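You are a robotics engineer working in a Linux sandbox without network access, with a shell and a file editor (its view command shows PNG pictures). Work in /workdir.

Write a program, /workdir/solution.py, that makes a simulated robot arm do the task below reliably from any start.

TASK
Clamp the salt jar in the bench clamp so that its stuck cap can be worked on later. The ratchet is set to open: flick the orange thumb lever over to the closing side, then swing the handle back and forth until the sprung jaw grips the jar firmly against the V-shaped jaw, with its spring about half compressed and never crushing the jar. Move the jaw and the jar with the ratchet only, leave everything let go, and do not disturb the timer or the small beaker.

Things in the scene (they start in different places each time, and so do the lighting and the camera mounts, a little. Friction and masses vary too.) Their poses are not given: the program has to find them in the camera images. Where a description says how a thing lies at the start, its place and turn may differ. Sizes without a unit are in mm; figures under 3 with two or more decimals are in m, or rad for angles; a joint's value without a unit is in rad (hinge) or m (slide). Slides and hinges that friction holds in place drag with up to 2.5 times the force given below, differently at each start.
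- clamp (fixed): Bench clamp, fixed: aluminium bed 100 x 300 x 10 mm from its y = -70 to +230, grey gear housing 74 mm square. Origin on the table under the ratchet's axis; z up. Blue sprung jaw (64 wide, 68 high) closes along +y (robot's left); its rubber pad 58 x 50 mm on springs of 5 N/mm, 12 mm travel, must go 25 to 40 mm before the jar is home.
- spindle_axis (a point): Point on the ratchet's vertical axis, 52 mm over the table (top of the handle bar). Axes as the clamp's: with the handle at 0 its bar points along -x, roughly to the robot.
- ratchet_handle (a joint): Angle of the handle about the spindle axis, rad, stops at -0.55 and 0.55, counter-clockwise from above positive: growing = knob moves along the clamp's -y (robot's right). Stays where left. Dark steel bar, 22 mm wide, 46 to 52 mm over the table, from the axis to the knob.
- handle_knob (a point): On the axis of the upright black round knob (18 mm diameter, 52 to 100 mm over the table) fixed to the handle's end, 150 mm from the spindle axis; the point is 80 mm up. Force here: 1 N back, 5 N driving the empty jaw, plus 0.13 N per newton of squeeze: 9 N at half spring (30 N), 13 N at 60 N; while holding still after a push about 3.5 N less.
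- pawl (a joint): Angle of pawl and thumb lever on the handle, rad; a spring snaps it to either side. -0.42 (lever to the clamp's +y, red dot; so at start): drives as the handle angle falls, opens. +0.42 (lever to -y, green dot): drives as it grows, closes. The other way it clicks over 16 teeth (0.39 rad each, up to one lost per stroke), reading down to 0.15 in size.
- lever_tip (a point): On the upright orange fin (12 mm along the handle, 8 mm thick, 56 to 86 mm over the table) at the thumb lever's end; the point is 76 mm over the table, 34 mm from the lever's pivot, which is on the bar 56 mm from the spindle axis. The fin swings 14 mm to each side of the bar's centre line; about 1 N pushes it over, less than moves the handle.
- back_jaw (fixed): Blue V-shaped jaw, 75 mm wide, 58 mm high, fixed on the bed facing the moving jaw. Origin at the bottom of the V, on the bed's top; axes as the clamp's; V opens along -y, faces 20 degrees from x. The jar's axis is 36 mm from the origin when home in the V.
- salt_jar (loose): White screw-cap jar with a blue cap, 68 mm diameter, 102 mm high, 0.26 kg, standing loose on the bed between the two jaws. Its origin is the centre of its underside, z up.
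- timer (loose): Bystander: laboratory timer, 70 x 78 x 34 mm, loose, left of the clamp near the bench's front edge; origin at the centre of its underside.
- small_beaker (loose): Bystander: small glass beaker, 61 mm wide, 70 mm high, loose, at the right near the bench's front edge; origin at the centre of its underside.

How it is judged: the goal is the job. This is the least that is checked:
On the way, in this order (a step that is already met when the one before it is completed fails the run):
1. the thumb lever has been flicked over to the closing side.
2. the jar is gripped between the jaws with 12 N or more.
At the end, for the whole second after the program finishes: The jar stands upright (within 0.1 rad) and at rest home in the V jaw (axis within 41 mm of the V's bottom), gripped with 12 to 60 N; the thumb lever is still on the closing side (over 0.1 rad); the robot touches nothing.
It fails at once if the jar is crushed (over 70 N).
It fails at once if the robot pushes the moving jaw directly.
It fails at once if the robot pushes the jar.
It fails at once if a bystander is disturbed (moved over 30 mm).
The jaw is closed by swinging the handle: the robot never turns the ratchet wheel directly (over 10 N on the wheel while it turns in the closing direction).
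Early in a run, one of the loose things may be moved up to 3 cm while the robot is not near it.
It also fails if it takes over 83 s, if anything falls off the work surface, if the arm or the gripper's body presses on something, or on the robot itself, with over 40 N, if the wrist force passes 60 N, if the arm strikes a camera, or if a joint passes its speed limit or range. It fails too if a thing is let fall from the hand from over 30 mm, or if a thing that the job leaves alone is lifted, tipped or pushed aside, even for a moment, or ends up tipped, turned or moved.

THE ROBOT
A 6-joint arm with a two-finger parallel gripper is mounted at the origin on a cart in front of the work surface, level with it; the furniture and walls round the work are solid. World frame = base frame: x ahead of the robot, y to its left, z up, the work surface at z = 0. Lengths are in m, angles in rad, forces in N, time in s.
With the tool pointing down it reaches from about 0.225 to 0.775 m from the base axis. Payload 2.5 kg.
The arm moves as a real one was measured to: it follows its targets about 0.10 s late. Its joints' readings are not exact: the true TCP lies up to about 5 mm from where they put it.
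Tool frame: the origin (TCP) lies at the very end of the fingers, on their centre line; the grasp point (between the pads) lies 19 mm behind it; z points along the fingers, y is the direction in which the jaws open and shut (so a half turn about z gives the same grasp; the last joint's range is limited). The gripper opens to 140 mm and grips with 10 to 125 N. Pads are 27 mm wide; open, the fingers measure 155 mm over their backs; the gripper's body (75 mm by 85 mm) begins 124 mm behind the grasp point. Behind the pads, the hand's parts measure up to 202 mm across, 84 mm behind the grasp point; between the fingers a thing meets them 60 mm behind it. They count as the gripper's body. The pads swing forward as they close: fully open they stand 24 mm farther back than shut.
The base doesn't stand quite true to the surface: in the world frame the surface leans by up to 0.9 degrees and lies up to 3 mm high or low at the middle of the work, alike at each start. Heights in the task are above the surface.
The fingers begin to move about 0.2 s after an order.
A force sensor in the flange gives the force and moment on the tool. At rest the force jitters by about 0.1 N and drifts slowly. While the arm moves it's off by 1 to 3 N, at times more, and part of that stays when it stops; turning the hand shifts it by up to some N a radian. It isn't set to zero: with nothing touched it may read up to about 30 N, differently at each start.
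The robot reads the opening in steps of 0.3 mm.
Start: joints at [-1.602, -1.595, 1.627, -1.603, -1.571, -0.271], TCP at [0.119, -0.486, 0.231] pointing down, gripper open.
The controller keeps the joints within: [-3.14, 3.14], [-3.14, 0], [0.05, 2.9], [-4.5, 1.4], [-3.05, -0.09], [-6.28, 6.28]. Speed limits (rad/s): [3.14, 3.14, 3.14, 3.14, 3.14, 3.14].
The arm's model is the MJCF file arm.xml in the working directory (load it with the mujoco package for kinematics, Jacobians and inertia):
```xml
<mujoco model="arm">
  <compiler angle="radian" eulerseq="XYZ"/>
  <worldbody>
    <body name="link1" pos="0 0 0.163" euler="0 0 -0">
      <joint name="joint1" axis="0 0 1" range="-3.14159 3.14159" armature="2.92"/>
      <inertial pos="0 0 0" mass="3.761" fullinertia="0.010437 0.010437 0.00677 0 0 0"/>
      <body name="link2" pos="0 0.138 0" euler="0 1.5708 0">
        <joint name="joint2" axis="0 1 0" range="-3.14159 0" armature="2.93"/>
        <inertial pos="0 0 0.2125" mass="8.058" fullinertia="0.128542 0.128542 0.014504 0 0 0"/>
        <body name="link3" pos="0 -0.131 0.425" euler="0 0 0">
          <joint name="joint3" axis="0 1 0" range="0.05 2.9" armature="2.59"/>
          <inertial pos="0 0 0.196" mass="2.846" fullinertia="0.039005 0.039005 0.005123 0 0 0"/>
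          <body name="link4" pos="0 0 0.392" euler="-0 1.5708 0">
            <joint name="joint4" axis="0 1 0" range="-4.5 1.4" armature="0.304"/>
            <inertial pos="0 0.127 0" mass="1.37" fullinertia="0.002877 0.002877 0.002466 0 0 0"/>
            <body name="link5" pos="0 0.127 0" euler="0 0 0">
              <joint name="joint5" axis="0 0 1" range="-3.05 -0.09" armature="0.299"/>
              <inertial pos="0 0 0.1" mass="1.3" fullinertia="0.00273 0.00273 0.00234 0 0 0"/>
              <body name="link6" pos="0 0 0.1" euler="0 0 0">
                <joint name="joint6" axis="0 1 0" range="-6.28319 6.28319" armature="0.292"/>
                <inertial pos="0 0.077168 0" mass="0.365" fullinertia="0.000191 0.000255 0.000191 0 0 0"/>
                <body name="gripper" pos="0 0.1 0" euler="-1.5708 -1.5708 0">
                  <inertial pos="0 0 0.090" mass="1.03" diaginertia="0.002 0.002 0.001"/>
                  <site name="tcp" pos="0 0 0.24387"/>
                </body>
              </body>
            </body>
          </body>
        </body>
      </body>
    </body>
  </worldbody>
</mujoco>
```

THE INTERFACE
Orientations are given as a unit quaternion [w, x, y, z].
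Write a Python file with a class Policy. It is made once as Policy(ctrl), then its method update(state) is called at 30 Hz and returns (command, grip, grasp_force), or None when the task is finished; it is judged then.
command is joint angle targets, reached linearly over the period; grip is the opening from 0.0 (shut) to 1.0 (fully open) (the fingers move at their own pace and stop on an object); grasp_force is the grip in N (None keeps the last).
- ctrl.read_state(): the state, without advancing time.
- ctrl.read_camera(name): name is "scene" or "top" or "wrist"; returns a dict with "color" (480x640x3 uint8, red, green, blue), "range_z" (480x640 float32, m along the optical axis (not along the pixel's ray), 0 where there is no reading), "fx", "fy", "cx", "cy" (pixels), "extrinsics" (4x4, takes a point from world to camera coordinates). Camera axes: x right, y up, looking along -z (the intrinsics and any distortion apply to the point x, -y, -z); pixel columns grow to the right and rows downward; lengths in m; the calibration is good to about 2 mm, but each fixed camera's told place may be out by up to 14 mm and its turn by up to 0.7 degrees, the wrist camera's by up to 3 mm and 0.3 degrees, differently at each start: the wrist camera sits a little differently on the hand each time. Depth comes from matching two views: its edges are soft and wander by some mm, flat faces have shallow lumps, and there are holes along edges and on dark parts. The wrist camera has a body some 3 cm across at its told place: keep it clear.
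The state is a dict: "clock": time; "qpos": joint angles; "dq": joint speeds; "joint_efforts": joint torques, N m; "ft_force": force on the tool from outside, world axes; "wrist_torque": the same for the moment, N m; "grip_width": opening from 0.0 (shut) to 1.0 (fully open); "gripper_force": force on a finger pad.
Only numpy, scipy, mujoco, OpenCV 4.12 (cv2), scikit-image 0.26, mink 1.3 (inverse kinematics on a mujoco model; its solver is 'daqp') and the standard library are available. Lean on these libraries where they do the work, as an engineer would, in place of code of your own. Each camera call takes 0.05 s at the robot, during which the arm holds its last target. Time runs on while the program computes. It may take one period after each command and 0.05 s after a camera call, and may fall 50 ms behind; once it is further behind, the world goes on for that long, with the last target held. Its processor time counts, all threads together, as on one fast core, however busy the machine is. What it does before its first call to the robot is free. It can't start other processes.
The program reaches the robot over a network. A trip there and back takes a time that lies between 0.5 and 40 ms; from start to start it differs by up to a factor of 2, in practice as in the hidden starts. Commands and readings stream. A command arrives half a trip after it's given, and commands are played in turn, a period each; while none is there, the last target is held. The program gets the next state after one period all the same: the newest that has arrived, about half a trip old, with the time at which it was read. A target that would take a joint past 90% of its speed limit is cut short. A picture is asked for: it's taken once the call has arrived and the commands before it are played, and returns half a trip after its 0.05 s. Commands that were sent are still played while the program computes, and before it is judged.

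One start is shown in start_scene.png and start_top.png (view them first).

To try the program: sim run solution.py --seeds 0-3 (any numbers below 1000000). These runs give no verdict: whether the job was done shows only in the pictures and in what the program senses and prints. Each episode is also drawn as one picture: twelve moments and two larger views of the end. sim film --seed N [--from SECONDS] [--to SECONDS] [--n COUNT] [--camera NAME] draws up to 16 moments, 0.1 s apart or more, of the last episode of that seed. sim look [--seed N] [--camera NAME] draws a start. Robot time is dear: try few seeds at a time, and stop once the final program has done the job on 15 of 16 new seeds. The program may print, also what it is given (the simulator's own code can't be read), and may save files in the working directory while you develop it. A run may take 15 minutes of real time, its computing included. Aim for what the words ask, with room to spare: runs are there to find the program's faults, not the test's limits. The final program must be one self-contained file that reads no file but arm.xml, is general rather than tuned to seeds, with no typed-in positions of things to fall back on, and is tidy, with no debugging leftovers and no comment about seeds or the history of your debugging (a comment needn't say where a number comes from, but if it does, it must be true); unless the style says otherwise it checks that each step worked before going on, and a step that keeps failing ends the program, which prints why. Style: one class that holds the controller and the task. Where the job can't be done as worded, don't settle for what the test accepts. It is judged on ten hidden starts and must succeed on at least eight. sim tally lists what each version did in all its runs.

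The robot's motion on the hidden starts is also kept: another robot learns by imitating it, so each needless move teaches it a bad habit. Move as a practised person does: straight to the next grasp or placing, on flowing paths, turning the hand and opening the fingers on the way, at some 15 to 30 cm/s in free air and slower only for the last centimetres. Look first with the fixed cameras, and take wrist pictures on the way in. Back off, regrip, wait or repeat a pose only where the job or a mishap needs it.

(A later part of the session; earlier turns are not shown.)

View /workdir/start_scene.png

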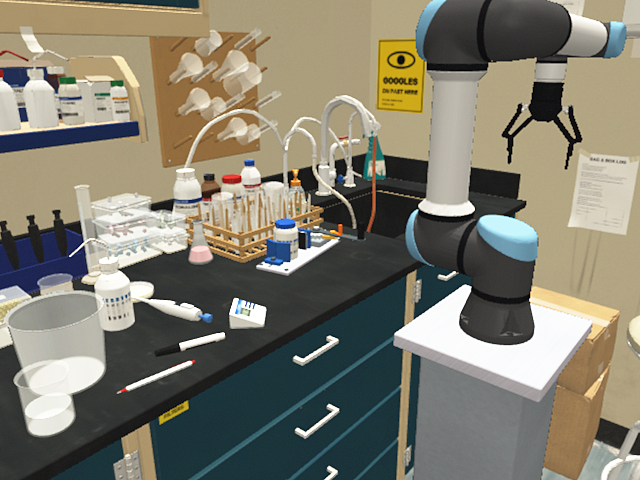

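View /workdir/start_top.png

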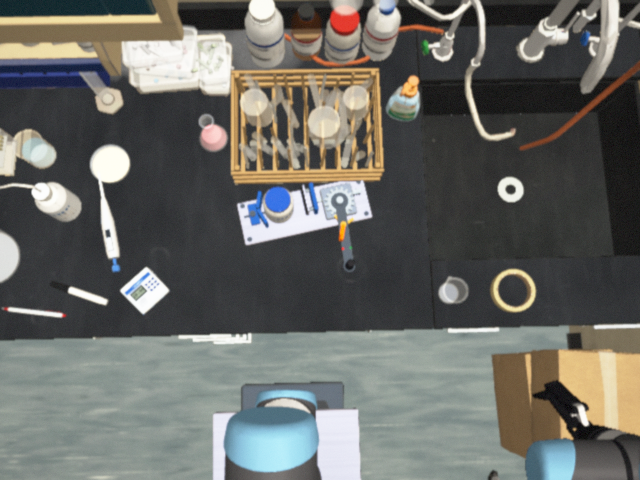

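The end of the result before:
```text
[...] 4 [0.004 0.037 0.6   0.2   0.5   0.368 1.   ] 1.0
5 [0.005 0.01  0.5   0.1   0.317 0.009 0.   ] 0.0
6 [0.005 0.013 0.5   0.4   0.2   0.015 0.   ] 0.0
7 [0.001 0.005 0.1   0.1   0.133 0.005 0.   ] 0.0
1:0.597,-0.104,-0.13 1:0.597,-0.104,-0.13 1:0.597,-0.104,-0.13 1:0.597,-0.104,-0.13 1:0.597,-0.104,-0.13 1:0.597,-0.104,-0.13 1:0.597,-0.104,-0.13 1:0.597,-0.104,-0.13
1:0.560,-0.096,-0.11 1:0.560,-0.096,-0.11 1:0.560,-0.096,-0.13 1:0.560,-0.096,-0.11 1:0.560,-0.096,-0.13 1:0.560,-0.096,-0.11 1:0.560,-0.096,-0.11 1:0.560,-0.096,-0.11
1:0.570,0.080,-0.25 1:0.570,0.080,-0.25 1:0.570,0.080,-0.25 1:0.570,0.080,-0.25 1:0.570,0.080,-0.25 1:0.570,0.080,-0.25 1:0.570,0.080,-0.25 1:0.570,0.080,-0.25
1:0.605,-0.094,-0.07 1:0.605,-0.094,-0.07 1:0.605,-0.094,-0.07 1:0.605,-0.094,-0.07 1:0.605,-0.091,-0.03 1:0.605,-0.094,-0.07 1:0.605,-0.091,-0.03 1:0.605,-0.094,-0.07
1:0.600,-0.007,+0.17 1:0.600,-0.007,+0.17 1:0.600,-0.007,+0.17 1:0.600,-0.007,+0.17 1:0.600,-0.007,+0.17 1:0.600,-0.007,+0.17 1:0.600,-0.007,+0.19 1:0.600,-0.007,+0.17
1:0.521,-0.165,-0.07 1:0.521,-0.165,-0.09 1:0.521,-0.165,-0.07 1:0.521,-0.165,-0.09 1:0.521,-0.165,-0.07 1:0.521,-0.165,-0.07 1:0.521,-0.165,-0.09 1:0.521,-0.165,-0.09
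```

```bash
cd /workdir; cat solution.py hook.py > dev.py; sim run dev.py --seeds 9-12
```

```bash
cd /workdir; sed -n 1,310p solution.py; awk 'length>120' solution.py
```

```text
seed 9: ran (15.36 s)
  peaks (forces smoothed over 0.04 s; joint_speed as a share of its limit): {'wrist_N': 13.2, 'joint_speed': 0.52}
  printed:
    t=2.6 a=-0.443 lev=-0.20 plate=75.7 sq=-0.1 V=[190.8] tooth=-0.022 left=45.4
    t=4.8 a=-0.437 lev=+0.18 plate=75.5 sq=-0.0 V=[190.9] tooth=-0.023 left=45.5
       swing to +0.480 ok=None fmin=[-7. -0. -3.] fmax=[11. 10.  7.] given=[1.1 0.  0.4]
       swing to -0.465 ok=None fmin=[-13.  -3.  -5.] fmax=[10.  9.  6.] given=[0.4 0.  0.8]
    t=7.3 a=-0.449 lev=+0.36 plate=86.6 sq=-0.0 V=[190.9] tooth=+0.142 left=34.4
       swing to +0.480 ok=None fmin=[-5. -2. -5.] fmax=[ 8. 10.  5.] given=[1.1 0.  0.5]
       swing to -0.465 ok=None fmin=[-13.  -3.  -4.] fmax=[ 9. 10.  5.] given=[0.3 0.  0.8]
    t=9.8 a=-0.449 lev=+0.36 plate=102.4 sq=-0.1 V=[190.9] tooth=+0.140 left=18.7
       swing to +0.480 ok=None fmin=[-6. -2. -6.] fmax=[ 8. 11.  6.] given=[1.1 0.  0.6]
       swing to -0.073 ok=None fmin=[-10.  -1.  -4.] fmax=[ 9. 11.  7.] given=[1.1 0.  0.8]
    t=11.9 a=-0.053 lev=+0.36 plate=114.6 sq=3.3 V=[] tooth=+0.158 left=2.7
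       swing to +0.222 ok=None fmin=[-6. -1. -6.] fmax=[ 4. 13.  5.] given=[1.1 0.  0.8]
    t=12.9 a=+0.221 lev=+0.37 plate=114.8 sq=5.8 V=[] tooth=-0.089 left=0.2
    t=14.0 a=+0.189 lev=+0.38 plate=114.7 sq=5.7 V=[191.9] tooth=-0.095 left=0.3
    The jar is clamped (spring compressed 5.7 mm, about 28 N).
    data/r_1799219174750179482.pkl
seed 10: ran (13.29 s)
  peaks (forces smoothed over 0.04 s; joint_speed as a share of its limit): {'wrist_N': 12.07, 'joint_speed': 0.54}
  printed:
    t=2.2 a=-0.325 lev=-0.15 plate=75.2 sq=-0.1 V=[187.8] tooth=-0.017 left=42.9
    t=4.5 a=-0.336 lev=+0.22 plate=75.3 sq=-0.0 V=[187.9] tooth=-0.018 left=42.7
       swing to +0.480 ok=None fmin=[-11.  -1.  -1.] fmax=[ 8.  7. 10.] given=[0.3 0.  1.2]
       swing to -0.465 ok=None fmin=[-8. -6. -9.] fmax=[9. 4. 9.] given=[0.3 0.  0.8]
    t=6.8 a=-0.457 lev=+0.36 plate=86.5 sq=0.1 V=[187.6] tooth=+0.143 left=31.2
       swing to +0.480 ok=None fmin=[-7. -3. -9.] fmax=[6. 7. 8.] given=[0.4 0.  1.4]
       swing to -0.465 ok=None fmin=[-9. -5. -9.] fmax=[8. 5. 7.] given=[0.3 0.  0.8]
    t=9.3 a=-0.454 lev=+0.36 plate=102.1 sq=0.1 V=[187.6] tooth=+0.138 left=15.6
       swing to +0.476 ok=None fmin=[ -9.  -3. -10.] fmax=[7. 8. 8.] given=[0.6 0.  1.8]
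    t=10.9 a=+0.466 lev=+0.37 plate=111.5 sq=5.6 V=[] tooth=+0.160 left=0.4
    t=11.9 a=+0.438 lev=+0.38 plate=111.5 sq=5.4 V=[189.] tooth=+0.165 left=0.6
    The jar is clamped (spring compressed 5.4 mm, about 27 N).
    data/r_1799219170979710046.pkl
seed 11: ran (15.84 s, 0.05 s of it while the program computed)
  peaks (forces smoothed over 0.04 s; joint_speed as a share of its limit): {'wrist_N': 12.92, 'joint_speed': 0.56}
  printed:
    t=2.5 a=+0.150 lev=-0.15 plate=75.4 sq=-0.0 V=[192.6] tooth=+0.014 left=47.4
    t=4.9 a=+0.167 lev=+0.34 plate=75.3 sq=-0.0 V=[] tooth=+0.025 left=47.5
       swing to -0.221 ok=None fmin=[-12.  -4.  -7.] fmax=[ 3.  1. 10.] given=[-0.6  0.   0.3]
    t=5.6 a=-0.206 lev=+0.36 plate=75.3 sq=-0.0 V=[192.2] tooth=+0.001 left=47.1
       swing to +0.480 ok=None fmin=[-5. -3. -7.] fmax=[8. 7. 2.] given=[-0.2  0.   0.2]
       swing to -0.465 ok=None fmin=[-11.  -5.  -5.] fmax=[9. 6. 7.] given=[-0.8  0.   0.5]
    t=7.8 a=-0.450 lev=+0.36 plate=86.0 sq=0.1 V=[191.6] tooth=+0.140 left=35.7
       swing to +0.480 ok=None fmin=[-2. -3. -5.] fmax=[8. 7. 3.] given=[-0.2  0.   0.2]
       swing to -0.465 ok=None fmin=[-11.  -5.  -4.] fmax=[9. 5. 8.] given=[-0.7  0.   0.5]
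    t=10.3 a=-0.450 lev=+0.37 plate=101.6 sq=0.1 V=[191.6] tooth=+0.136 left=20.1
       swing to +0.480 ok=None fmin=[-3. -2. -6.] fmax=[7. 8. 2.] given=[-0.3  0.   0.2]
       swing to -0.073 ok=None fmin=[-8. -3. -4.] fmax=[9. 7. 7.] given=[-0.2  0.   0.4]
    t=12.4 a=-0.057 lev=+0.37 plate=114.0 sq=3.1 V=[] tooth=+0.155 left=2.9
       swing to +0.232 ok=None fmin=[-4. -3. -5.] fmax=[4. 8. 2.] given=[-0.2  0.   0.3]
    t=13.4 a=+0.225 lev=+0.37 plate=115.0 sq=4.9 V=[] tooth=-0.086 left=1.1
    t=14.5 a=+0.195 lev=+0.38 plate=115.4 sq=4.8 V=[192.6] tooth=-0.085 left=1.2
    The jar is clamped (spring compressed 4.8 mm, about 24 N).
    data/r_1799219176016284066.pkl
seed 12: ran (13.6 s, 0.05 s of it while the program computed)
  peaks (forces smoothed over 0.04 s; joint_speed as a share of its limit): {'wrist_N': 12.69, 'joint_speed': 0.57}
  printed:
    t=2.7 a=-0.352 lev=-0.16 plate=75.3 sq=-0.1 V=[180.6] tooth=-0.027 left=35.6
    t=5.0 a=-0.354 lev=+0.20 plate=75.2 sq=-0.0 V=[180.9] tooth=-0.027 left=35.6
       swing to +0.480 ok=None fmin=[-12.  -1.  -4.] fmax=[10.  8. 14.] given=[1.  0.  0.7]
       swing to -0.465 ok=None fmin=[-11.  -5.  -6.] fmax=[12.  5.  8.] given=[0.5 0.  1.1]
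    t=7.4 a=-0.449 lev=+0.36 plate=86.1 sq=-0.0 V=[180.7] tooth=+0.135 left=24.7
       swing to +0.480 ok=None fmin=[-5. -3. -7.] fmax=[9. 8. 4.] given=[1.1 0.  0.8]
       swing to -0.465 ok=None fmin=[-12.  -4.  -4.] fmax=[11.  5.  5.] given=[0.5 0.  1.1]
    t=9.9 a=-0.449 lev=+0.36 plate=101.6 sq=0.1 V=[180.7] tooth=+0.128 left=9.1
       swing to +0.147 ok=None fmin=[-5. -2. -6.] fmax=[6. 9. 3.] given=[0.8 0.  0.7]
    t=11.2 a=+0.146 lev=+0.38 plate=103.9 sq=6.3 V=[] tooth=-0.172 left=-0.3
    t=12.2 a=+0.111 lev=+0.39 plate=104.0 sq=6.1 V=[181.8] tooth=-0.172 left=-0.1
    The jar is clamped (spring compressed 6.1 mm, about 30 N).
    data/r_1799219171258973550.pkl
seed 9 drawn, picture: /workdir/pics/film_23_9.png
seed 10 drawn, picture: /workdir/pics/film_23_10.png
seed 11 drawn, picture: /workdir/pics/film_23_11.png
seed 12 drawn, picture: /workdir/pics/film_23_12.png
4 run
```

```text
"""Clamps the salt jar: flicks the ratchet's thumb lever over, then works the handle
until the wrist camera shows the sprung pad half compressed.

The clamp frame has its origin on the table under the ratchet's axis and the jaw closes
along its +y. Turned by the handle's angle, it has the handle's bar along its -x.
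"""
import cv2
import mink
import mujoco
import numpy as np
from scipy.interpolate import BSpline
from scipy.ndimage import gaussian_filter1d
from scipy.spatial.transform import Rotation, Slerp

DT = 1 / 30
FULL_OPENING = 0.140
PADS_BEHIND_TCP = 0.019

# The clamp's shape, in the clamp frame.
BED_TOP, BED_CENTRE, BED_HALF = 0.010, np.array([0.005, 0.080]), np.array([0.050, 0.150])
HUB_TOP, HUB_RADIUS = 0.060, 0.008
BAR_TOP, KNOB_REACH, KNOB_WIDTH = 0.052, 0.150, 0.018
DOT_REACH, DOT_ASIDE = 0.110, 0.0085
LEVER_PIVOT, LEVER_LENGTH, LEVER_TOP, FIN_TOP = 0.056, 0.034, 0.059, 0.086
JAWS_X, JAW_EDGE, PLATE_EDGE = 0.020, 0.067, 0.066    # centre line; heights of the upper front edges
V_SLOPE = np.tan(np.radians(20))
V_TO_PLATE = 0.0758         # from the V's bottom to the pad's plate, with the jar home
FREE_GAP = 0.015            # from the jaw's face to the plate's face, with the spring slack
LEAST_TRAVEL = 0.025        # the pad goes at least this far before the jar is home
JAW_PER_RAD = 0.020
TEETH, TEETH_TOP, TEETH_RADIUS = 16, 0.042, 0.031
TOOTH = 2 * np.pi / TEETH
BITE_FROM_TOOTH = -0.075    # the handle's angle, less a tooth's, when the closing pawl meets a tooth

# The job.
HALF_SPRING, SPRING_RATE = 0.006, 5000.0
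AIM_TOLERANCE = 0.0006      # jaw travel not worth planning another stroke for
SPRING_TOLERANCE = 0.0015   # measured shortfall that still counts as half compressed
SPRING_BACK = 0.0005        # allowed for on letting go
HOME_TOLERANCE = 0.004
STROKE_END = 0.48           # short of the handle's stop
PAWL_DROP = 0.16            # swung back beyond a tooth, for the pawl to drop behind it
JAM_FORCE = 28.0
ATTEMPTS, MOST_STROKES = 4, 10
LEAST_CONTRAST = 40         # grey levels across an edge that is to be trusted

# The hand. It leans back, and is turned a little on the knob, to keep the jaws in view.
LEAN, SKEW = 0.38, -0.25
STRADDLE = 0.056            # opening that passes either side of the fin and of the knob
GRIP_FORCE = 30.0
GRASP_HEIGHT, FLICK_HEIGHT = 0.086, 0.071
LOOK_REACH, LOOK_HEIGHT = 0.138, 0.140
GIVE, MOST_GIVE = 0.00025, 0.004    # m/s per N of side load on the knob, and its limit


def turn(angle):
    return Rotation.from_rotvec([0, 0, angle])


class Policy:
    def __init__(self, ctrl):
        self.ctrl = ctrl
        self.arm = mink.Configuration(mujoco.MjModel.from_xml_path("arm.xml"))
        self.tcp_task = mink.FrameTask("tcp", "site", position_cost=1.0, orientation_cost=0.3)
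        self.opening = STRADDLE
        self.origin, self.axes = np.zeros(3), Rotation.identity()   # the clamp frame
        self.angle = 0.0            # of the handle
        self.plate_start = None     # the y at which the pad's plate was first seen
        self.v_readings = []        # of the y of the V's bottom
        self.steps = self.job()

    def update(self, state):
        self.state = state
        target = next(self.steps, None)
        return None if target is None else (target, self.opening / FULL_OPENING, GRIP_FORCE)

    # ---------------------------------------------------------------- the job

    def job(self):
        self.target = self.state["qpos"].copy()
        self.pose = self.tcp(self.target)
        if not any(self.find_bed(self.ctrl.read_camera("top")) for _ in range(ATTEMPTS)):
            print("Giving up: the top camera does not show the clamp.")
            return
        above_handle = self.world([-LOOK_REACH, 0, LOOK_HEIGHT], self.angle)
        yield from self.glide([above_handle], self.hand(self.angle / 2), 0.30, ramps=(0.5, 0.6))

        for attempt in range(ATTEMPTS + 1):
            if not (yield from self.look()):
                print("Giving up: the wrist camera does not show the ratchet and the jaws.")
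                return
            if self.lever > 0 and self.squeeze > HALF_SPRING - SPRING_TOLERANCE - SPRING_BACK:
                self.report()
                return
            if attempt == ATTEMPTS:
                print(f"Giving up: the jar is not clamped after {ATTEMPTS} attempts.")
                return
            bite = self.tooth + BITE_FROM_TOOTH
            if self.lever > 0:
                yield from self.reach_knob([-KNOB_REACH, 0, 0.11])
            else:
                yield from self.flick(beyond=0.002 * (1 + attempt))
                yield from self.reach_knob([-0.100, 0, FLICK_HEIGHT])
            trouble = (yield from self.grasp_knob()) or (yield from self.ratchet(bite))
            if trouble:
                print(f"Letting go: {trouble}.")
            yield from self.let_go()

    def look(self):
        """Surveys the clamp from above, drawing back for a wider view if need be. False if that fails."""
        for _ in range(ATTEMPTS - 1):
            if self.survey():
                return True
            yield from self.glide([self.pose[0] + self.axes.apply([-0.01, 0, 0.02])], self.pose[1], 0.15)
        return self.survey()

    def report(self):
        grip = f"spring compressed {1000 * self.squeeze:.1f} mm, about {SPRING_RATE * self.squeeze:.0f} N"
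        short = self.plate_home() - self.plate
        if short > HOME_TOLERANCE:
            print(f"Not done: the jar is wedged {1000 * short:.1f} mm short of home in the V ({grip}).")
        elif self.squeeze > 1.5 * HALF_SPRING:
            print(f"The jar is clamped, but harder than asked ({grip}).")
        else:
            print(f"The jar is clamped ({grip}).")

    def flick(self, beyond):
        """Comes down astride the fin and pushes it over with the inside of the left finger."""
        reach = LEVER_PIVOT + LEVER_LENGTH - 0.005
        path = [[-reach - 0.010, 0.003, 0.120], [-reach, 0.003, 0.092], [-reach, 0.003, FLICK_HEIGHT],
                [-reach, -STRADDLE / 2 - beyond, FLICK_HEIGHT]]
        yield from self.glide(self.world(path, self.angle), self.hand(self.angle), 0.15)

    def reach_knob(self, via):
        rotation = self.hand(self.angle + SKEW)
        via, knob = self.world([via, [-KNOB_REACH, 0, GRASP_HEIGHT]], self.angle)
        yield from self.glide([via, knob + rotation.apply([0, 0, PADS_BEHIND_TCP])], rotation, 0.15)

    def grasp_knob(self):
        """Grips the knob and works out the arc to swing it on. Returns what went wrong, if anything."""
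        self.opening = 0.0
        yield from self.hold(0.2)
        self.force_zero = self.state["ft_force"].copy()
        yield from self.hold(1.0, until=lambda: self.state["gripper_force"] > GRIP_FORCE / 2)
        if not self.holding_knob():
            return "the fingers missed the knob"
        trouble = self.check_from_knob()
        if trouble:
            return trouble
        # The knob is now midway between the fingers, which shows how far the camera is out sideways.
        position, rotation = self.tcp(self.state["qpos"])
        sideways = rotation.apply([0, 1, 0])
        seen = self.world([-KNOB_REACH, 0, GRASP_HEIGHT], self.angle)
        self.spindle = self.origin + sideways * (sideways @ (position - seen))
        self.handle_axes = self.axes
        to_handle = (self.axes * turn(self.angle)).inv()
        self.grasp = to_handle.apply(self.pose[0] - self.spindle), to_handle * self.pose[1]
        self.given = np.zeros(3)
        return None

    def holding_knob(self):
        return abs(self.state["grip_width"] * FULL_OPENING - KNOB_WIDTH) < 0.006

    def ratchet(self, bite):
        """Works the handle until the spring is half compressed, given a handle angle at which
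        the pawl meets a tooth. Returns what went wrong, if anything."""
        to_go, driving = self.travel_left(), False
        for _ in range(MOST_STROKES):
            if not driving:
                bite = self.next_bite(bite, to_go)
                if self.grasp_angle() > bite - PAWL_DROP:
                    trouble = (yield from self.swing(bite - PAWL_DROP)) or self.check_from_knob()
                    if trouble:
                        return trouble
                    to_go = self.travel_left()
            end = min(bite + to_go / JAW_PER_RAD, STROKE_END)
            to_go -= (end - bite) * JAW_PER_RAD
            last = to_go < AIM_TOLERANCE
            trouble = yield from self.swing(end, slowing=0.7 if last else 0.25)
            if trouble:
                return trouble
            if last:
                yield from self.hold(0.1)
                trouble = self.check_from_knob()
                to_go = self.travel_left()
                if trouble or to_go < SPRING_TOLERANCE:
                    return trouble
            bite, driving = end, end < STROKE_END
        return "the strokes do not close the jaw"

    @staticmethod
    def next_bite(bite, to_go):
        """The tooth to go back for: the nearer one if that finishes the job, else the farthest in reach."""
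        far = STROKE_END - 2 * TOOTH + (bite - STROKE_END) % TOOTH
        near = far + TOOTH
        return near if (STROKE_END - near) * JAW_PER_RAD > to_go else far

    def check_from_knob(self):
        if not (self.survey() or self.survey()):
            return "the ratchet and the jaws are not seen from the knob"
        return "the thumb lever is on the opening side" if self.lever < 0 else None

    def travel_left(self):
        """How far the jaw has yet to go for the spring to be half compressed."""
        pressing = self.squeeze > SPRING_TOLERANCE
        free = 0.0 if pressing else max(self.plate_home() - self.plate, 0.0)
        return free + HALF_SPRING - self.squeeze

    def plate_home(self):
        """The y of the pad's plate with the jar home; the least it can be while the V has not been seen."""
        return min(self.v_readings) - V_TO_PLATE if self.v_readings else self.plate_start + LEAST_TRAVEL

    def let_go(self):
        self.opening = STRADDLE
        yield from self.hold(1.0, until=lambda: self.state["grip_width"] * FULL_OPENING > 1.5 * KNOB_WIDTH)
        position, rotation = self.pose
        above = position + self.axes.apply([0, 0, LOOK_HEIGHT - GRASP_HEIGHT + PADS_BEHIND_TCP])
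        yield from self.glide([above], rotation, 0.18)

    # ---------------------------------------------------------------- motion

    def world(self, points, angle=0.0):
        """World places of points given in the clamp frame turned by the angle."""
        return np.asarray(points) @ (self.axes * turn(angle)).as_matrix().T + self.origin

    def hand(self, heading):
        return self.axes * turn(heading) * Rotation.from_euler("xy", [np.pi, -LEAN])

    def tcp(self, qpos):
        self.arm.update(qpos)
        pose = self.arm.get_transform_frame_to_world("tcp", "site")
        return pose.translation(), Rotation.from_matrix(pose.rotation().as_matrix())

    def command(self, position, rotation):
        """Joint targets that put the TCP at the pose."""
        self.pose = position, rotation
        self.tcp_task.set_target(mink.SE3.from_rotation_and_translation(
            mink.SO3.from_matrix(rotation.as_matrix()), position))
        self.arm.update(self.target)
        for _ in range(3):
            self.arm.integrate_inplace(mink.solve_ik(self.arm, [self.tcp_task], DT, "daqp", 1e-9), DT)
        self.target = self.arm.q.copy()
        return self.target

    def hold(self, seconds, until=lambda: False):
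        for _ in range(round(seconds / DT)):
            if until():
                return
            yield self.target

    @staticmethod
    def progress(length, speed, ramps):
        """Share of a move done at each period: smooth start, steady speed, smooth stop."""
        periods = int(np.ceil((length / speed + sum(ramps) / 2) / DT))
        t = (np.arange(periods) + 0.5) * DT
        rise, fall = np.clip(t / ramps[0], 0, 1), np.clip(t[::-1] / ramps[1], 0, 1)
        done = np.cumsum((1 - np.cos(np.pi * rise)) * (1 - np.cos(np.pi * fall)))
        return done / done[-1]

    def glide(self, points, rotation, speed, ramps=(0.25, 0.25)):
        """Moves the TCP to the last of the points, rounding the corners at the others."""
        points = np.vstack([self.pose[0], points])
        degree = min(2, len(points) - 1)
        knots = np.r_[[0] * degree, np.linspace(0, 1, len(points) - degree + 1), [1] * degree]
        path = BSpline(knots, points, degree)(np.linspace(0, 1, 200))
        along = np.r_[0, np.cumsum(np.linalg.norm(np.diff(path, axis=0), axis=1))]
        turning = Slerp([0, 1], Rotation.concatenate([self.pose[1], rotation]))
        for share in self.progress(along[-1], speed, ramps):
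            position = np.array([np.interp(share * along[-1], along, axis) for axis in path.T])
            yield self.command(position, turning(share))

    def swing(self, end, slowing=0.25):
        """Swings the gripped knob to the angle, giving way to loads across its arc.
        Returns what went wrong, if anything."""
        start = self.grasp_angle()
        for share in self.progress(abs(end - start) * KNOB_REACH, 0.15, (0.25, slowing)):
            handle = self.handle_axes * turn(start + share * (end - start))
            force = handle.inv().apply(self.state["ft_force"] - self.force_zero)
            if abs(force[1]) > JAM_FORCE:
                return "the handle is jammed"
            if not self.holding_knob():
                return "the knob has slipped from the fingers"
            self.given = np.clip(self.given + GIVE * DT * force * [1, 0, 1], -MOST_GIVE, MOST_GIVE)
            yield self.command(self.spindle + handle.apply(self.grasp[0] + self.given), handle * self.grasp[1])
        return None

    def grasp_angle(self):
        """The handle angle that the commanded pose of the gripping hand stands for."""
        return (self.handle_axes.inv() * self.pose[1] * self.grasp[1].inv()).as_rotvec()[2]

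    # ---------------------------------------------------------------- vision

    @staticmethod
    def colours(picture, points):
        """The picture's colours at a 2-D array of world points."""
        to_camera = picture["extrinsics"]
        p = points @ to_camera[:3, :3].T + to_camera[:3, 3]
        column = picture["cx"] - picture["fx"] * p[..., 0] / p[..., 2]
        row = picture["cy"] + picture["fy"] * p[..., 1] / p[..., 2]
        return cv2.remap(picture["color"].astype(np.float32), column.astype(np.float32),
                         row.astype(np.float32), cv2.INTER_LINEAR)

    def view(self, picture, xs, ys, height, slope=0.0):
        """The picture's colours on a level grid in the clamp frame, its lines of equal y sloped if asked."""
        x, y = np.meshgrid(xs, ys, indexing="ij")
        y = y + slope * (x - JAWS_X)
        return self.colours(picture, self.world(np.stack([x, y, np.full_like(x, height)], -1)))

    def around(self, picture, angles, radii, height):
        """Red, green and blue on a polar grid about the spindle, its angles counted as the handle's."""
```

```bash
cd /workdir; sed -i 's/if not (self.survey() or self.survey()):/if not any(self.survey() for _ in range(2)):/' solution.py; sed -i 's/^HOME_TOLERANCE = 0.004$/HOME_TOLERANCE = 0.004      # how far short of the V the jar may stop/' solution.py; sim run solution.py --seeds 100-107
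```

```text
seed 100: ran (13.28 s)
  peaks (forces smoothed over 0.04 s; joint_speed as a share of its limit): {'wrist_N': 13.09, 'joint_speed': 0.54}
  printed:
    The jar is clamped (spring compressed 5.8 mm, about 29 N).
seed 101: ran (15.61 s, 0.06 s of it while the program computed)
  peaks (forces smoothed over 0.04 s; joint_speed as a share of its limit): {'wrist_N': 11.13, 'joint_speed': 0.53}
  printed:
    The jar is clamped (spring compressed 5.5 mm, about 27 N).
seed 102: ran (14.0 s, 0.05 s of it while the program computed)
  peaks (forces smoothed over 0.04 s; joint_speed as a share of its limit): {'wrist_N': 12.81, 'joint_speed': 0.59}
  printed:
    The jar is clamped (spring compressed 6.1 mm, about 30 N).
seed 103: ran (13.13 s)
  peaks (forces smoothed over 0.04 s; joint_speed as a share of its limit): {'wrist_N': 10.42, 'joint_speed': 0.57}
  printed:
    The jar is clamped (spring compressed 5.9 mm, about 29 N).
seed 104: ran (15.23 s)
  peaks (forces smoothed over 0.04 s; joint_speed as a share of its limit): {'wrist_N': 11.3, 'joint_speed': 0.54}
  printed:
    The jar is clamped (spring compressed 4.9 mm, about 24 N).
seed 105: ran (13.62 s)
  peaks (forces smoothed over 0.04 s; joint_speed as a share of its limit): {'wrist_N': 16.51, 'joint_speed': 0.57}
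  printed:
    The jar is clamped (spring compressed 5.1 mm, about 25 N).
seed 106: ran (13.67 s, 0.05 s of it while the program computed)
  peaks (forces smoothed over 0.04 s; joint_speed as a share of its limit): {'wrist_N': 13.92, 'joint_speed': 0.56}
  printed:
    The jar is clamped (spring compressed 6.3 mm, about 31 N).
seed 107: ran (12.68 s)
  peaks (forces smoothed over 0.04 s; joint_speed as a share of its limit): {'wrist_N': 12.59, 'joint_speed': 0.56}
  printed:
    The jar is clamped (spring compressed 5.6 mm, about 28 N).
seed 100 drawn, picture: /workdir/pics/film_31_100.png
seed 101 drawn, picture: /workdir/pics/film_31_101.png
seed 102 drawn, picture: /workdir/pics/film_31_102.png
seed 103 drawn, picture: /workdir/pics/film_31_103.png
seed 104 drawn, picture: /workdir/pics/film_31_104.png
seed 105 drawn, picture: /workdir/pics/film_31_105.png
seed 106 drawn, picture: /workdir/pics/film_31_106.png
seed 107 drawn, picture: /workdir/pics/film_31_107.png
8 run
```

```bash
cd /workdir; sim run solution.py --seeds 108-115; python3 -c "
import cv2,glob
for n,r in (('a',range(100,108)),('b',range(108,116))):
    im=[cv2.imread(glob.glob(f'pics/film_*_{s}.png')[0])[675:] for s in r]
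    im=[cv2.resize(cv2.hconcat([i[:330,:480],i[120:450,640:1200]]),None,fx=.92,fy=.92) for i in im]
    cv2.imwrite(f'/tmp/{n}.png',cv2.convertScaleAbs(cv2.vconcat([cv2.hconcat(im[i:i+2]) for i in range(0,8,2)]),alpha=1.3))"
```

View /tmp/a.png

View /tmp/b.png

```text
seed 108: ran (13.92 s, 0.06 s of it while the program computed)
  peaks (forces smoothed over 0.04 s; joint_speed as a share of its limit): {'wrist_N': 13.56, 'joint_speed': 0.57}
  printed:
    The jar is clamped (spring compressed 5.8 mm, about 29 N).
seed 109: ran (14.32 s, 0.05 s of it while the program computed)
  peaks (forces smoothed over 0.04 s; joint_speed as a share of its limit): {'wrist_N': 19.4, 'joint_speed': 0.56}
  printed:
    The jar is clamped (spring compressed 5.1 mm, about 25 N).
seed 110: ran (15.46 s)
  peaks (forces smoothed over 0.04 s; joint_speed as a share of its limit): {'wrist_N': 10.28, 'joint_speed': 0.53}
  printed:
    The jar is clamped (spring compressed 5.6 mm, about 28 N).
seed 111: ran (12.75 s, 0.05 s of it while the program computed)
  peaks (forces smoothed over 0.04 s; joint_speed as a share of its limit): {'wrist_N': 11.08, 'joint_speed': 0.53}
  printed:
    The jar is clamped (spring compressed 5.7 mm, about 28 N).
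seed 112: ran (14.42 s)
  peaks (forces smoothed over 0.04 s; joint_speed as a share of its limit): {'wrist_N': 10.51, 'joint_speed': 0.56}
  printed:
    The jar is clamped (spring compressed 5.6 mm, about 28 N).
seed 113: ran (15.37 s)
  peaks (forces smoothed over 0.04 s; joint_speed as a share of its limit): {'wrist_N': 14.59, 'joint_speed': 0.55}
  printed:
    The jar is clamped (spring compressed 5.3 mm, about 26 N).
seed 114: ran (14.03 s)
  peaks (forces smoothed over 0.04 s; joint_speed as a share of its limit): {'wrist_N': 13.34, 'joint_speed': 0.53}
  printed:
    The jar is clamped (spring compressed 6.0 mm, about 30 N).
seed 115: ran (13.42 s, 0.05 s of it while the program computed)
  peaks (forces smoothed over 0.04 s; joint_speed as a share of its limit): {'wrist_N': 14.01, 'joint_speed': 0.53}
  printed:
    The jar is clamped (spring compressed 5.9 mm, about 29 N).
seed 108 drawn, picture: /workdir/pics/film_39_108.png
seed 109 drawn, picture: /workdir/pics/film_39_109.png
seed 110 drawn, picture: /workdir/pics/film_39_110.png
seed 111 drawn, picture: /workdir/pics/film_39_111.png
seed 112 drawn, picture: /workdir/pics/film_39_112.png
seed 113 drawn, picture: /workdir/pics/film_39_113.png
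seed 114 drawn, picture: /workdir/pics/film_39_114.png
seed 115 drawn, picture: /workdir/pics/film_39_115.png
8 run
```

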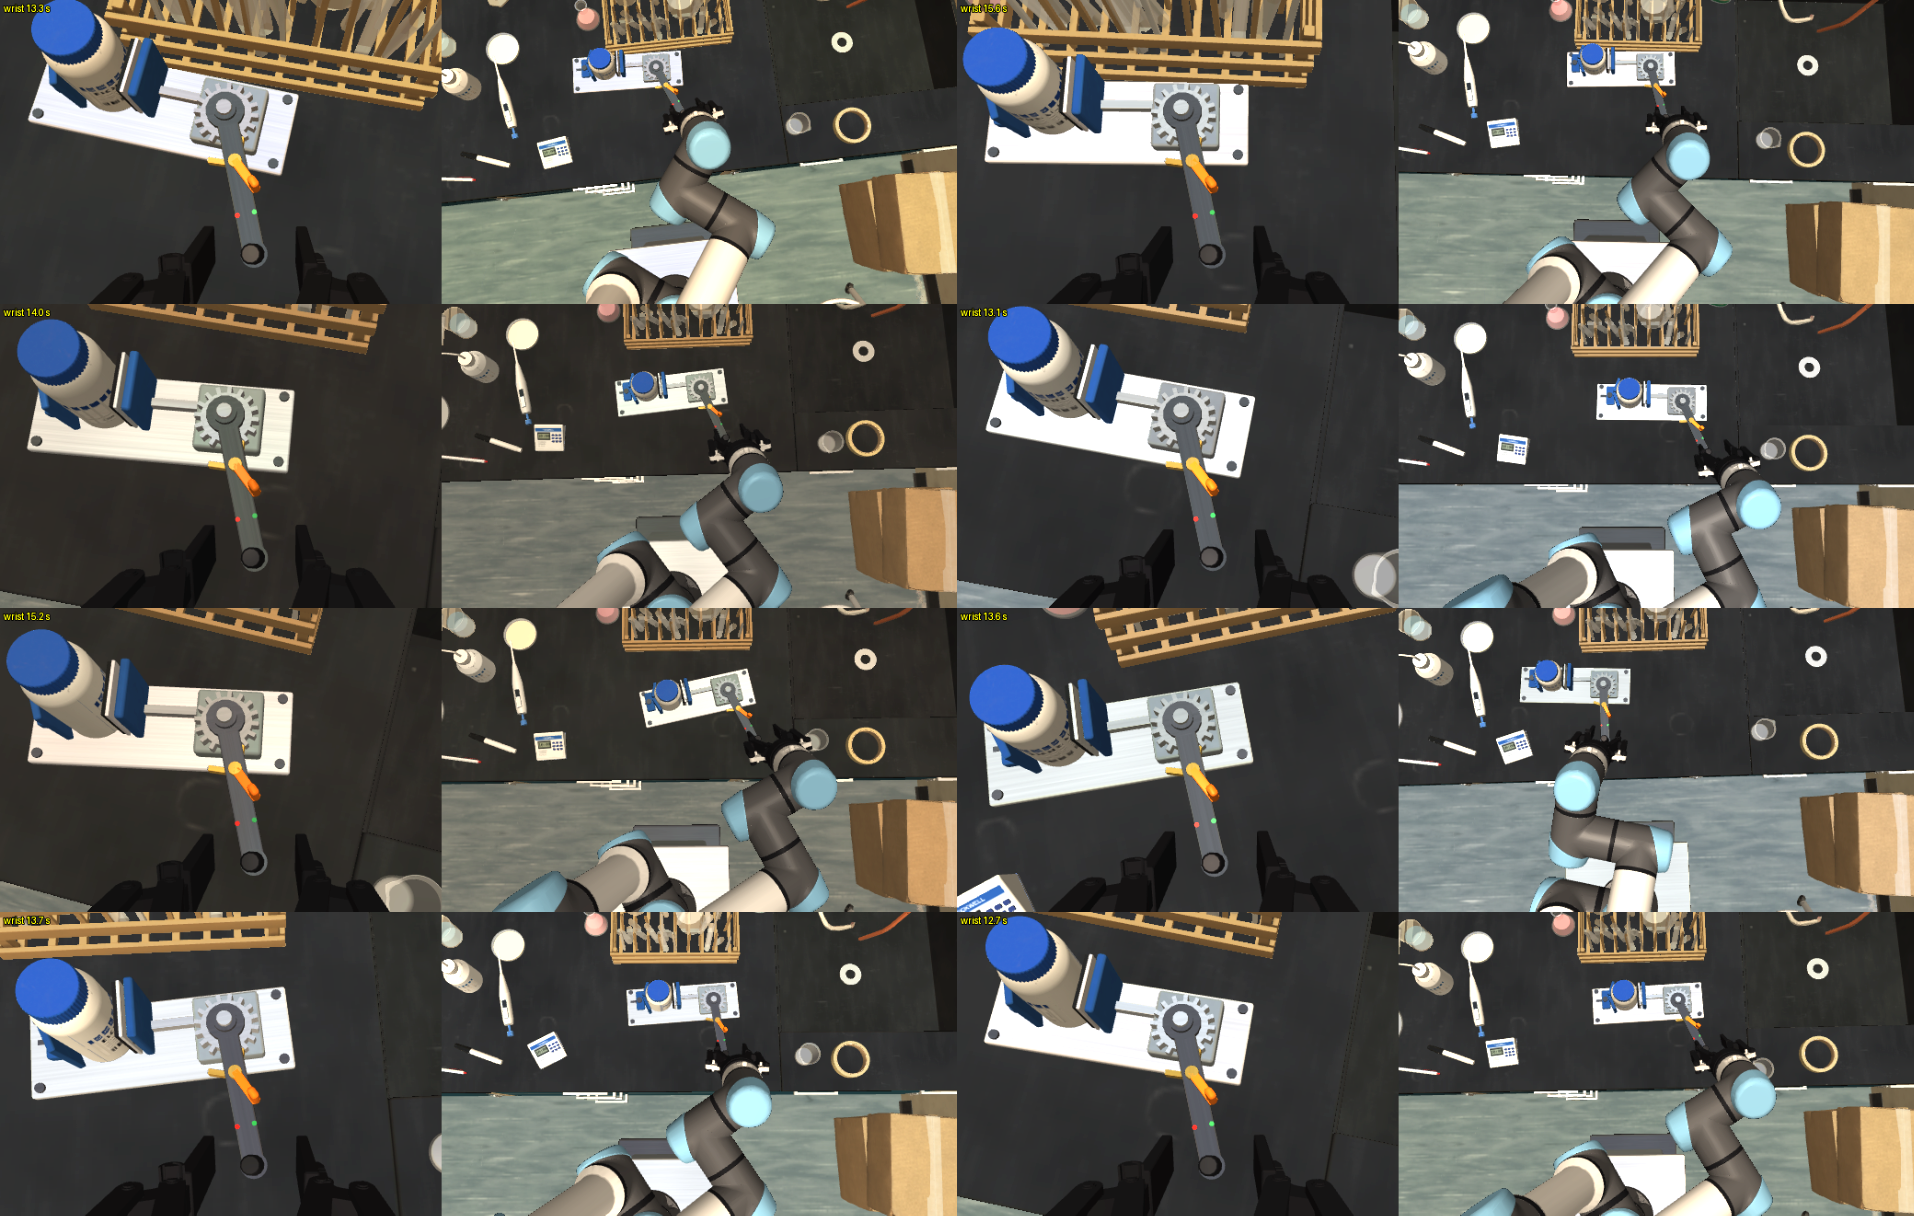

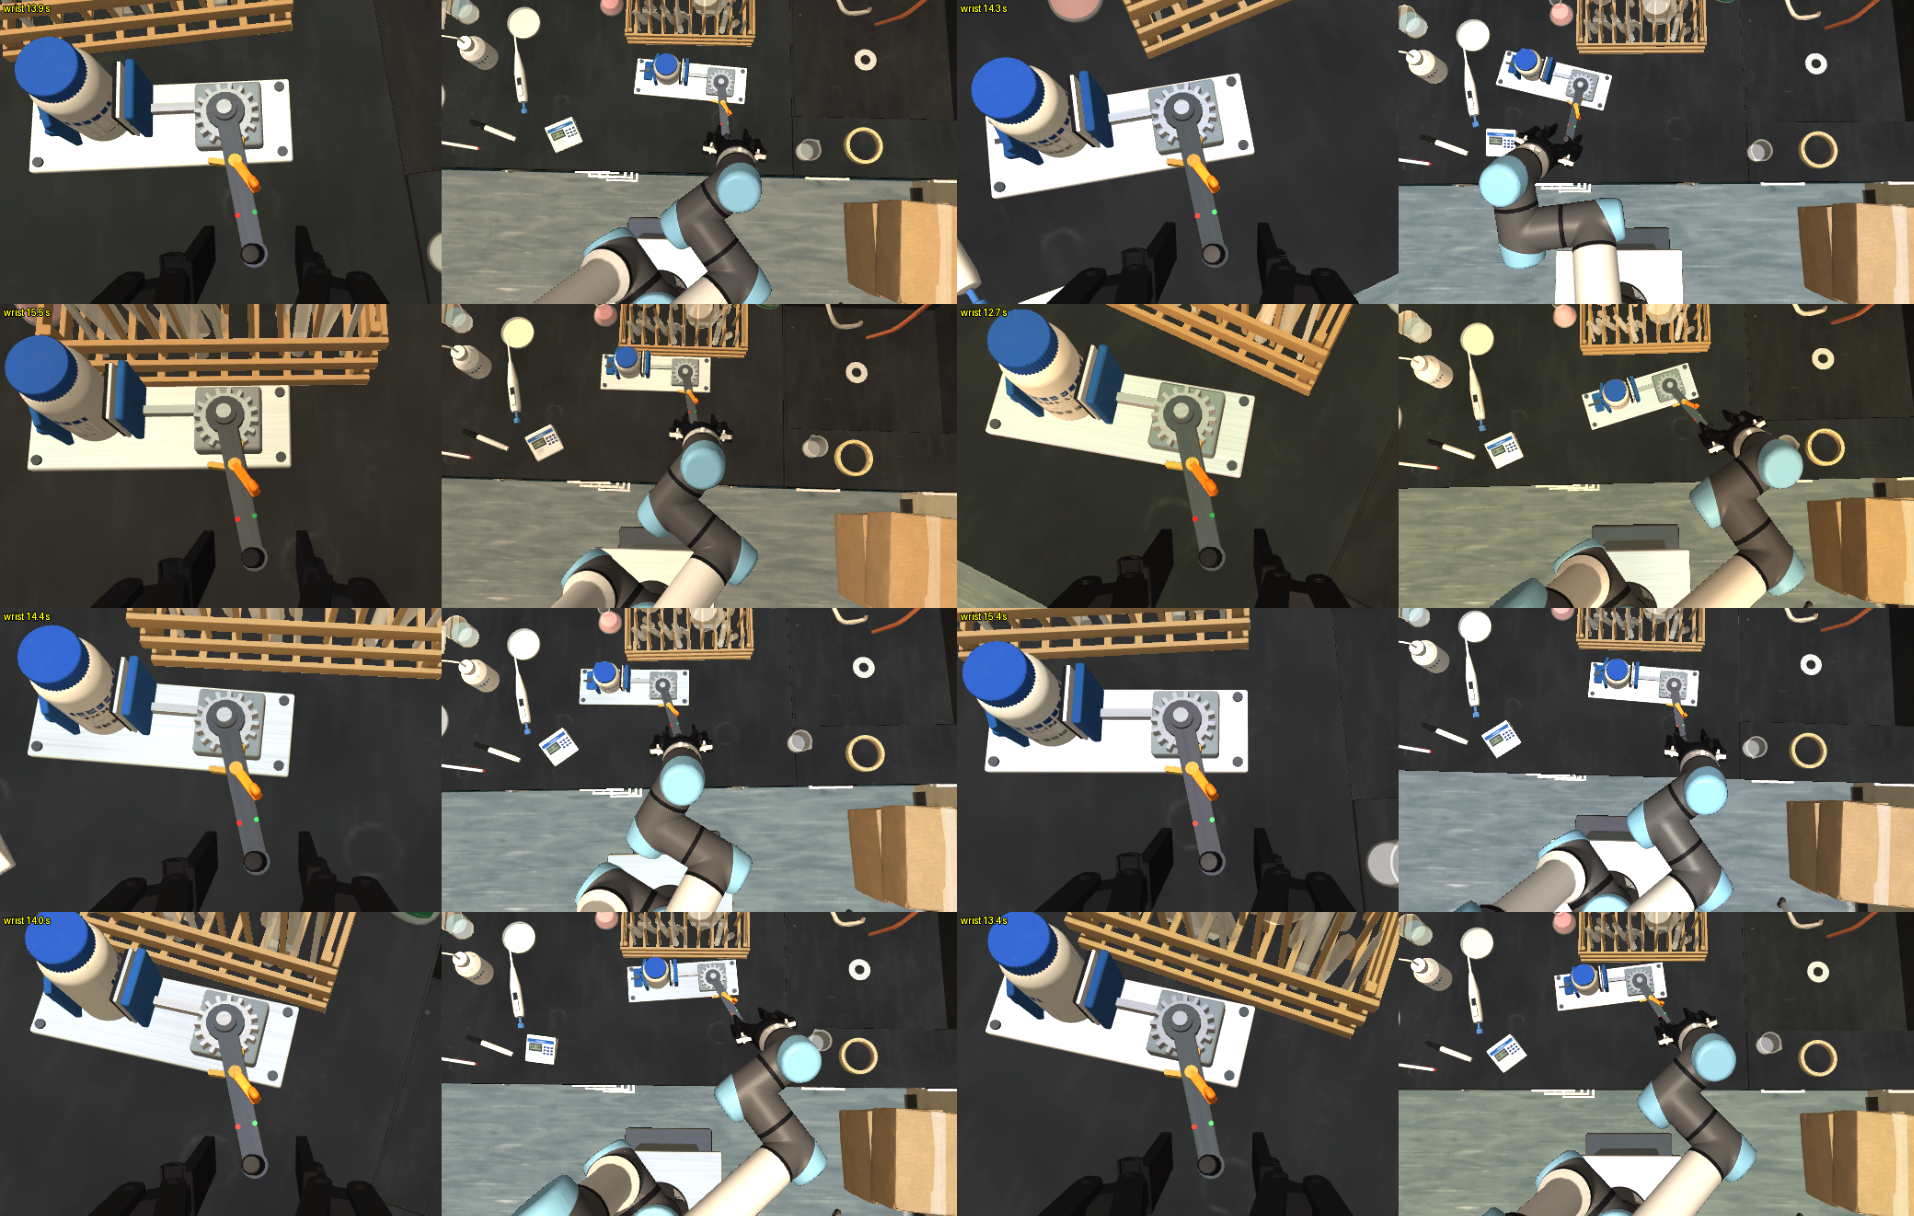

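```bash
cd /workdir; sim film --seed 111 --from 2.4 --to 12.7 --n 16 --camera wrist; sim tally solution.py | tail -25; mkdir -p /tmp/dev; mv probe*.py base.py exp1.py common.py hook.py dev.py data /tmp/dev/; rm -rf __pycache__; ls . ; cp "$(ls -t pics/* | head -1)" /tmp/a.png; grep -n -i "seed\|debug" solution.py
```

View /tmp/a.png

```text
picture: /workdir/pics/part_0_111.png
version 1, probe0.py: 6 runs, on seeds 0-5; peak wrist force 0 N, highest fall 0 mm, largest shift of a thing to be left alone 0 mm
version 2, probe1.py: 2 runs, on seeds 0-1; peak wrist force 1 N, highest fall 0 mm, largest shift of a thing to be left alone 0 mm
version 3, probe2.py: 1 runs, on seeds 0; peak wrist force 27 N, highest fall 0 mm, largest shift of a thing to be left alone 0 mm
version 4, dev.py: 2 runs, on seeds 0-1; peak wrist force 15 N, highest fall 0 mm, largest shift of a thing to be left alone 0 mm
version 5, dev.py: 4 runs, on seeds 2-5; peak wrist force 14 N, highest fall 0 mm, largest shift of a thing to be left alone 0 mm
version 6, dev.py: 4 runs, on seeds 6-9; peak wrist force 21 N, highest fall 0 mm, largest shift of a thing to be left alone 0 mm
version 7, dev.py: 4 runs, on seeds 9-12; peak wrist force 13 N, highest fall 0 mm, largest shift of a thing to be left alone 0 mm
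version 8, solution.py as it stands: 16 runs, on seeds 100-115; peak wrist force 19 N, highest fall 0 mm, largest shift of a thing to be left alone 0 mm
arm.xml
pics
solution.py
start_scene.png
start_top.png
```

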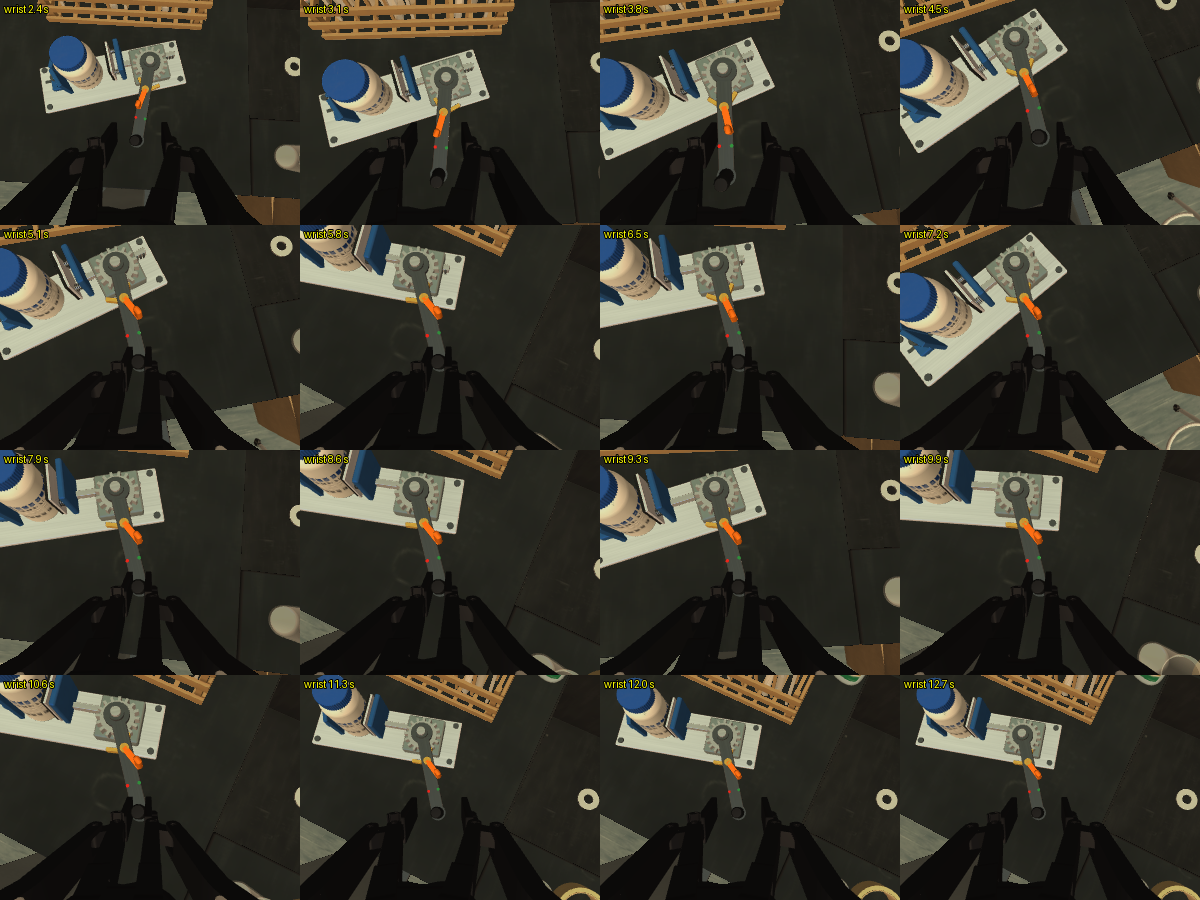

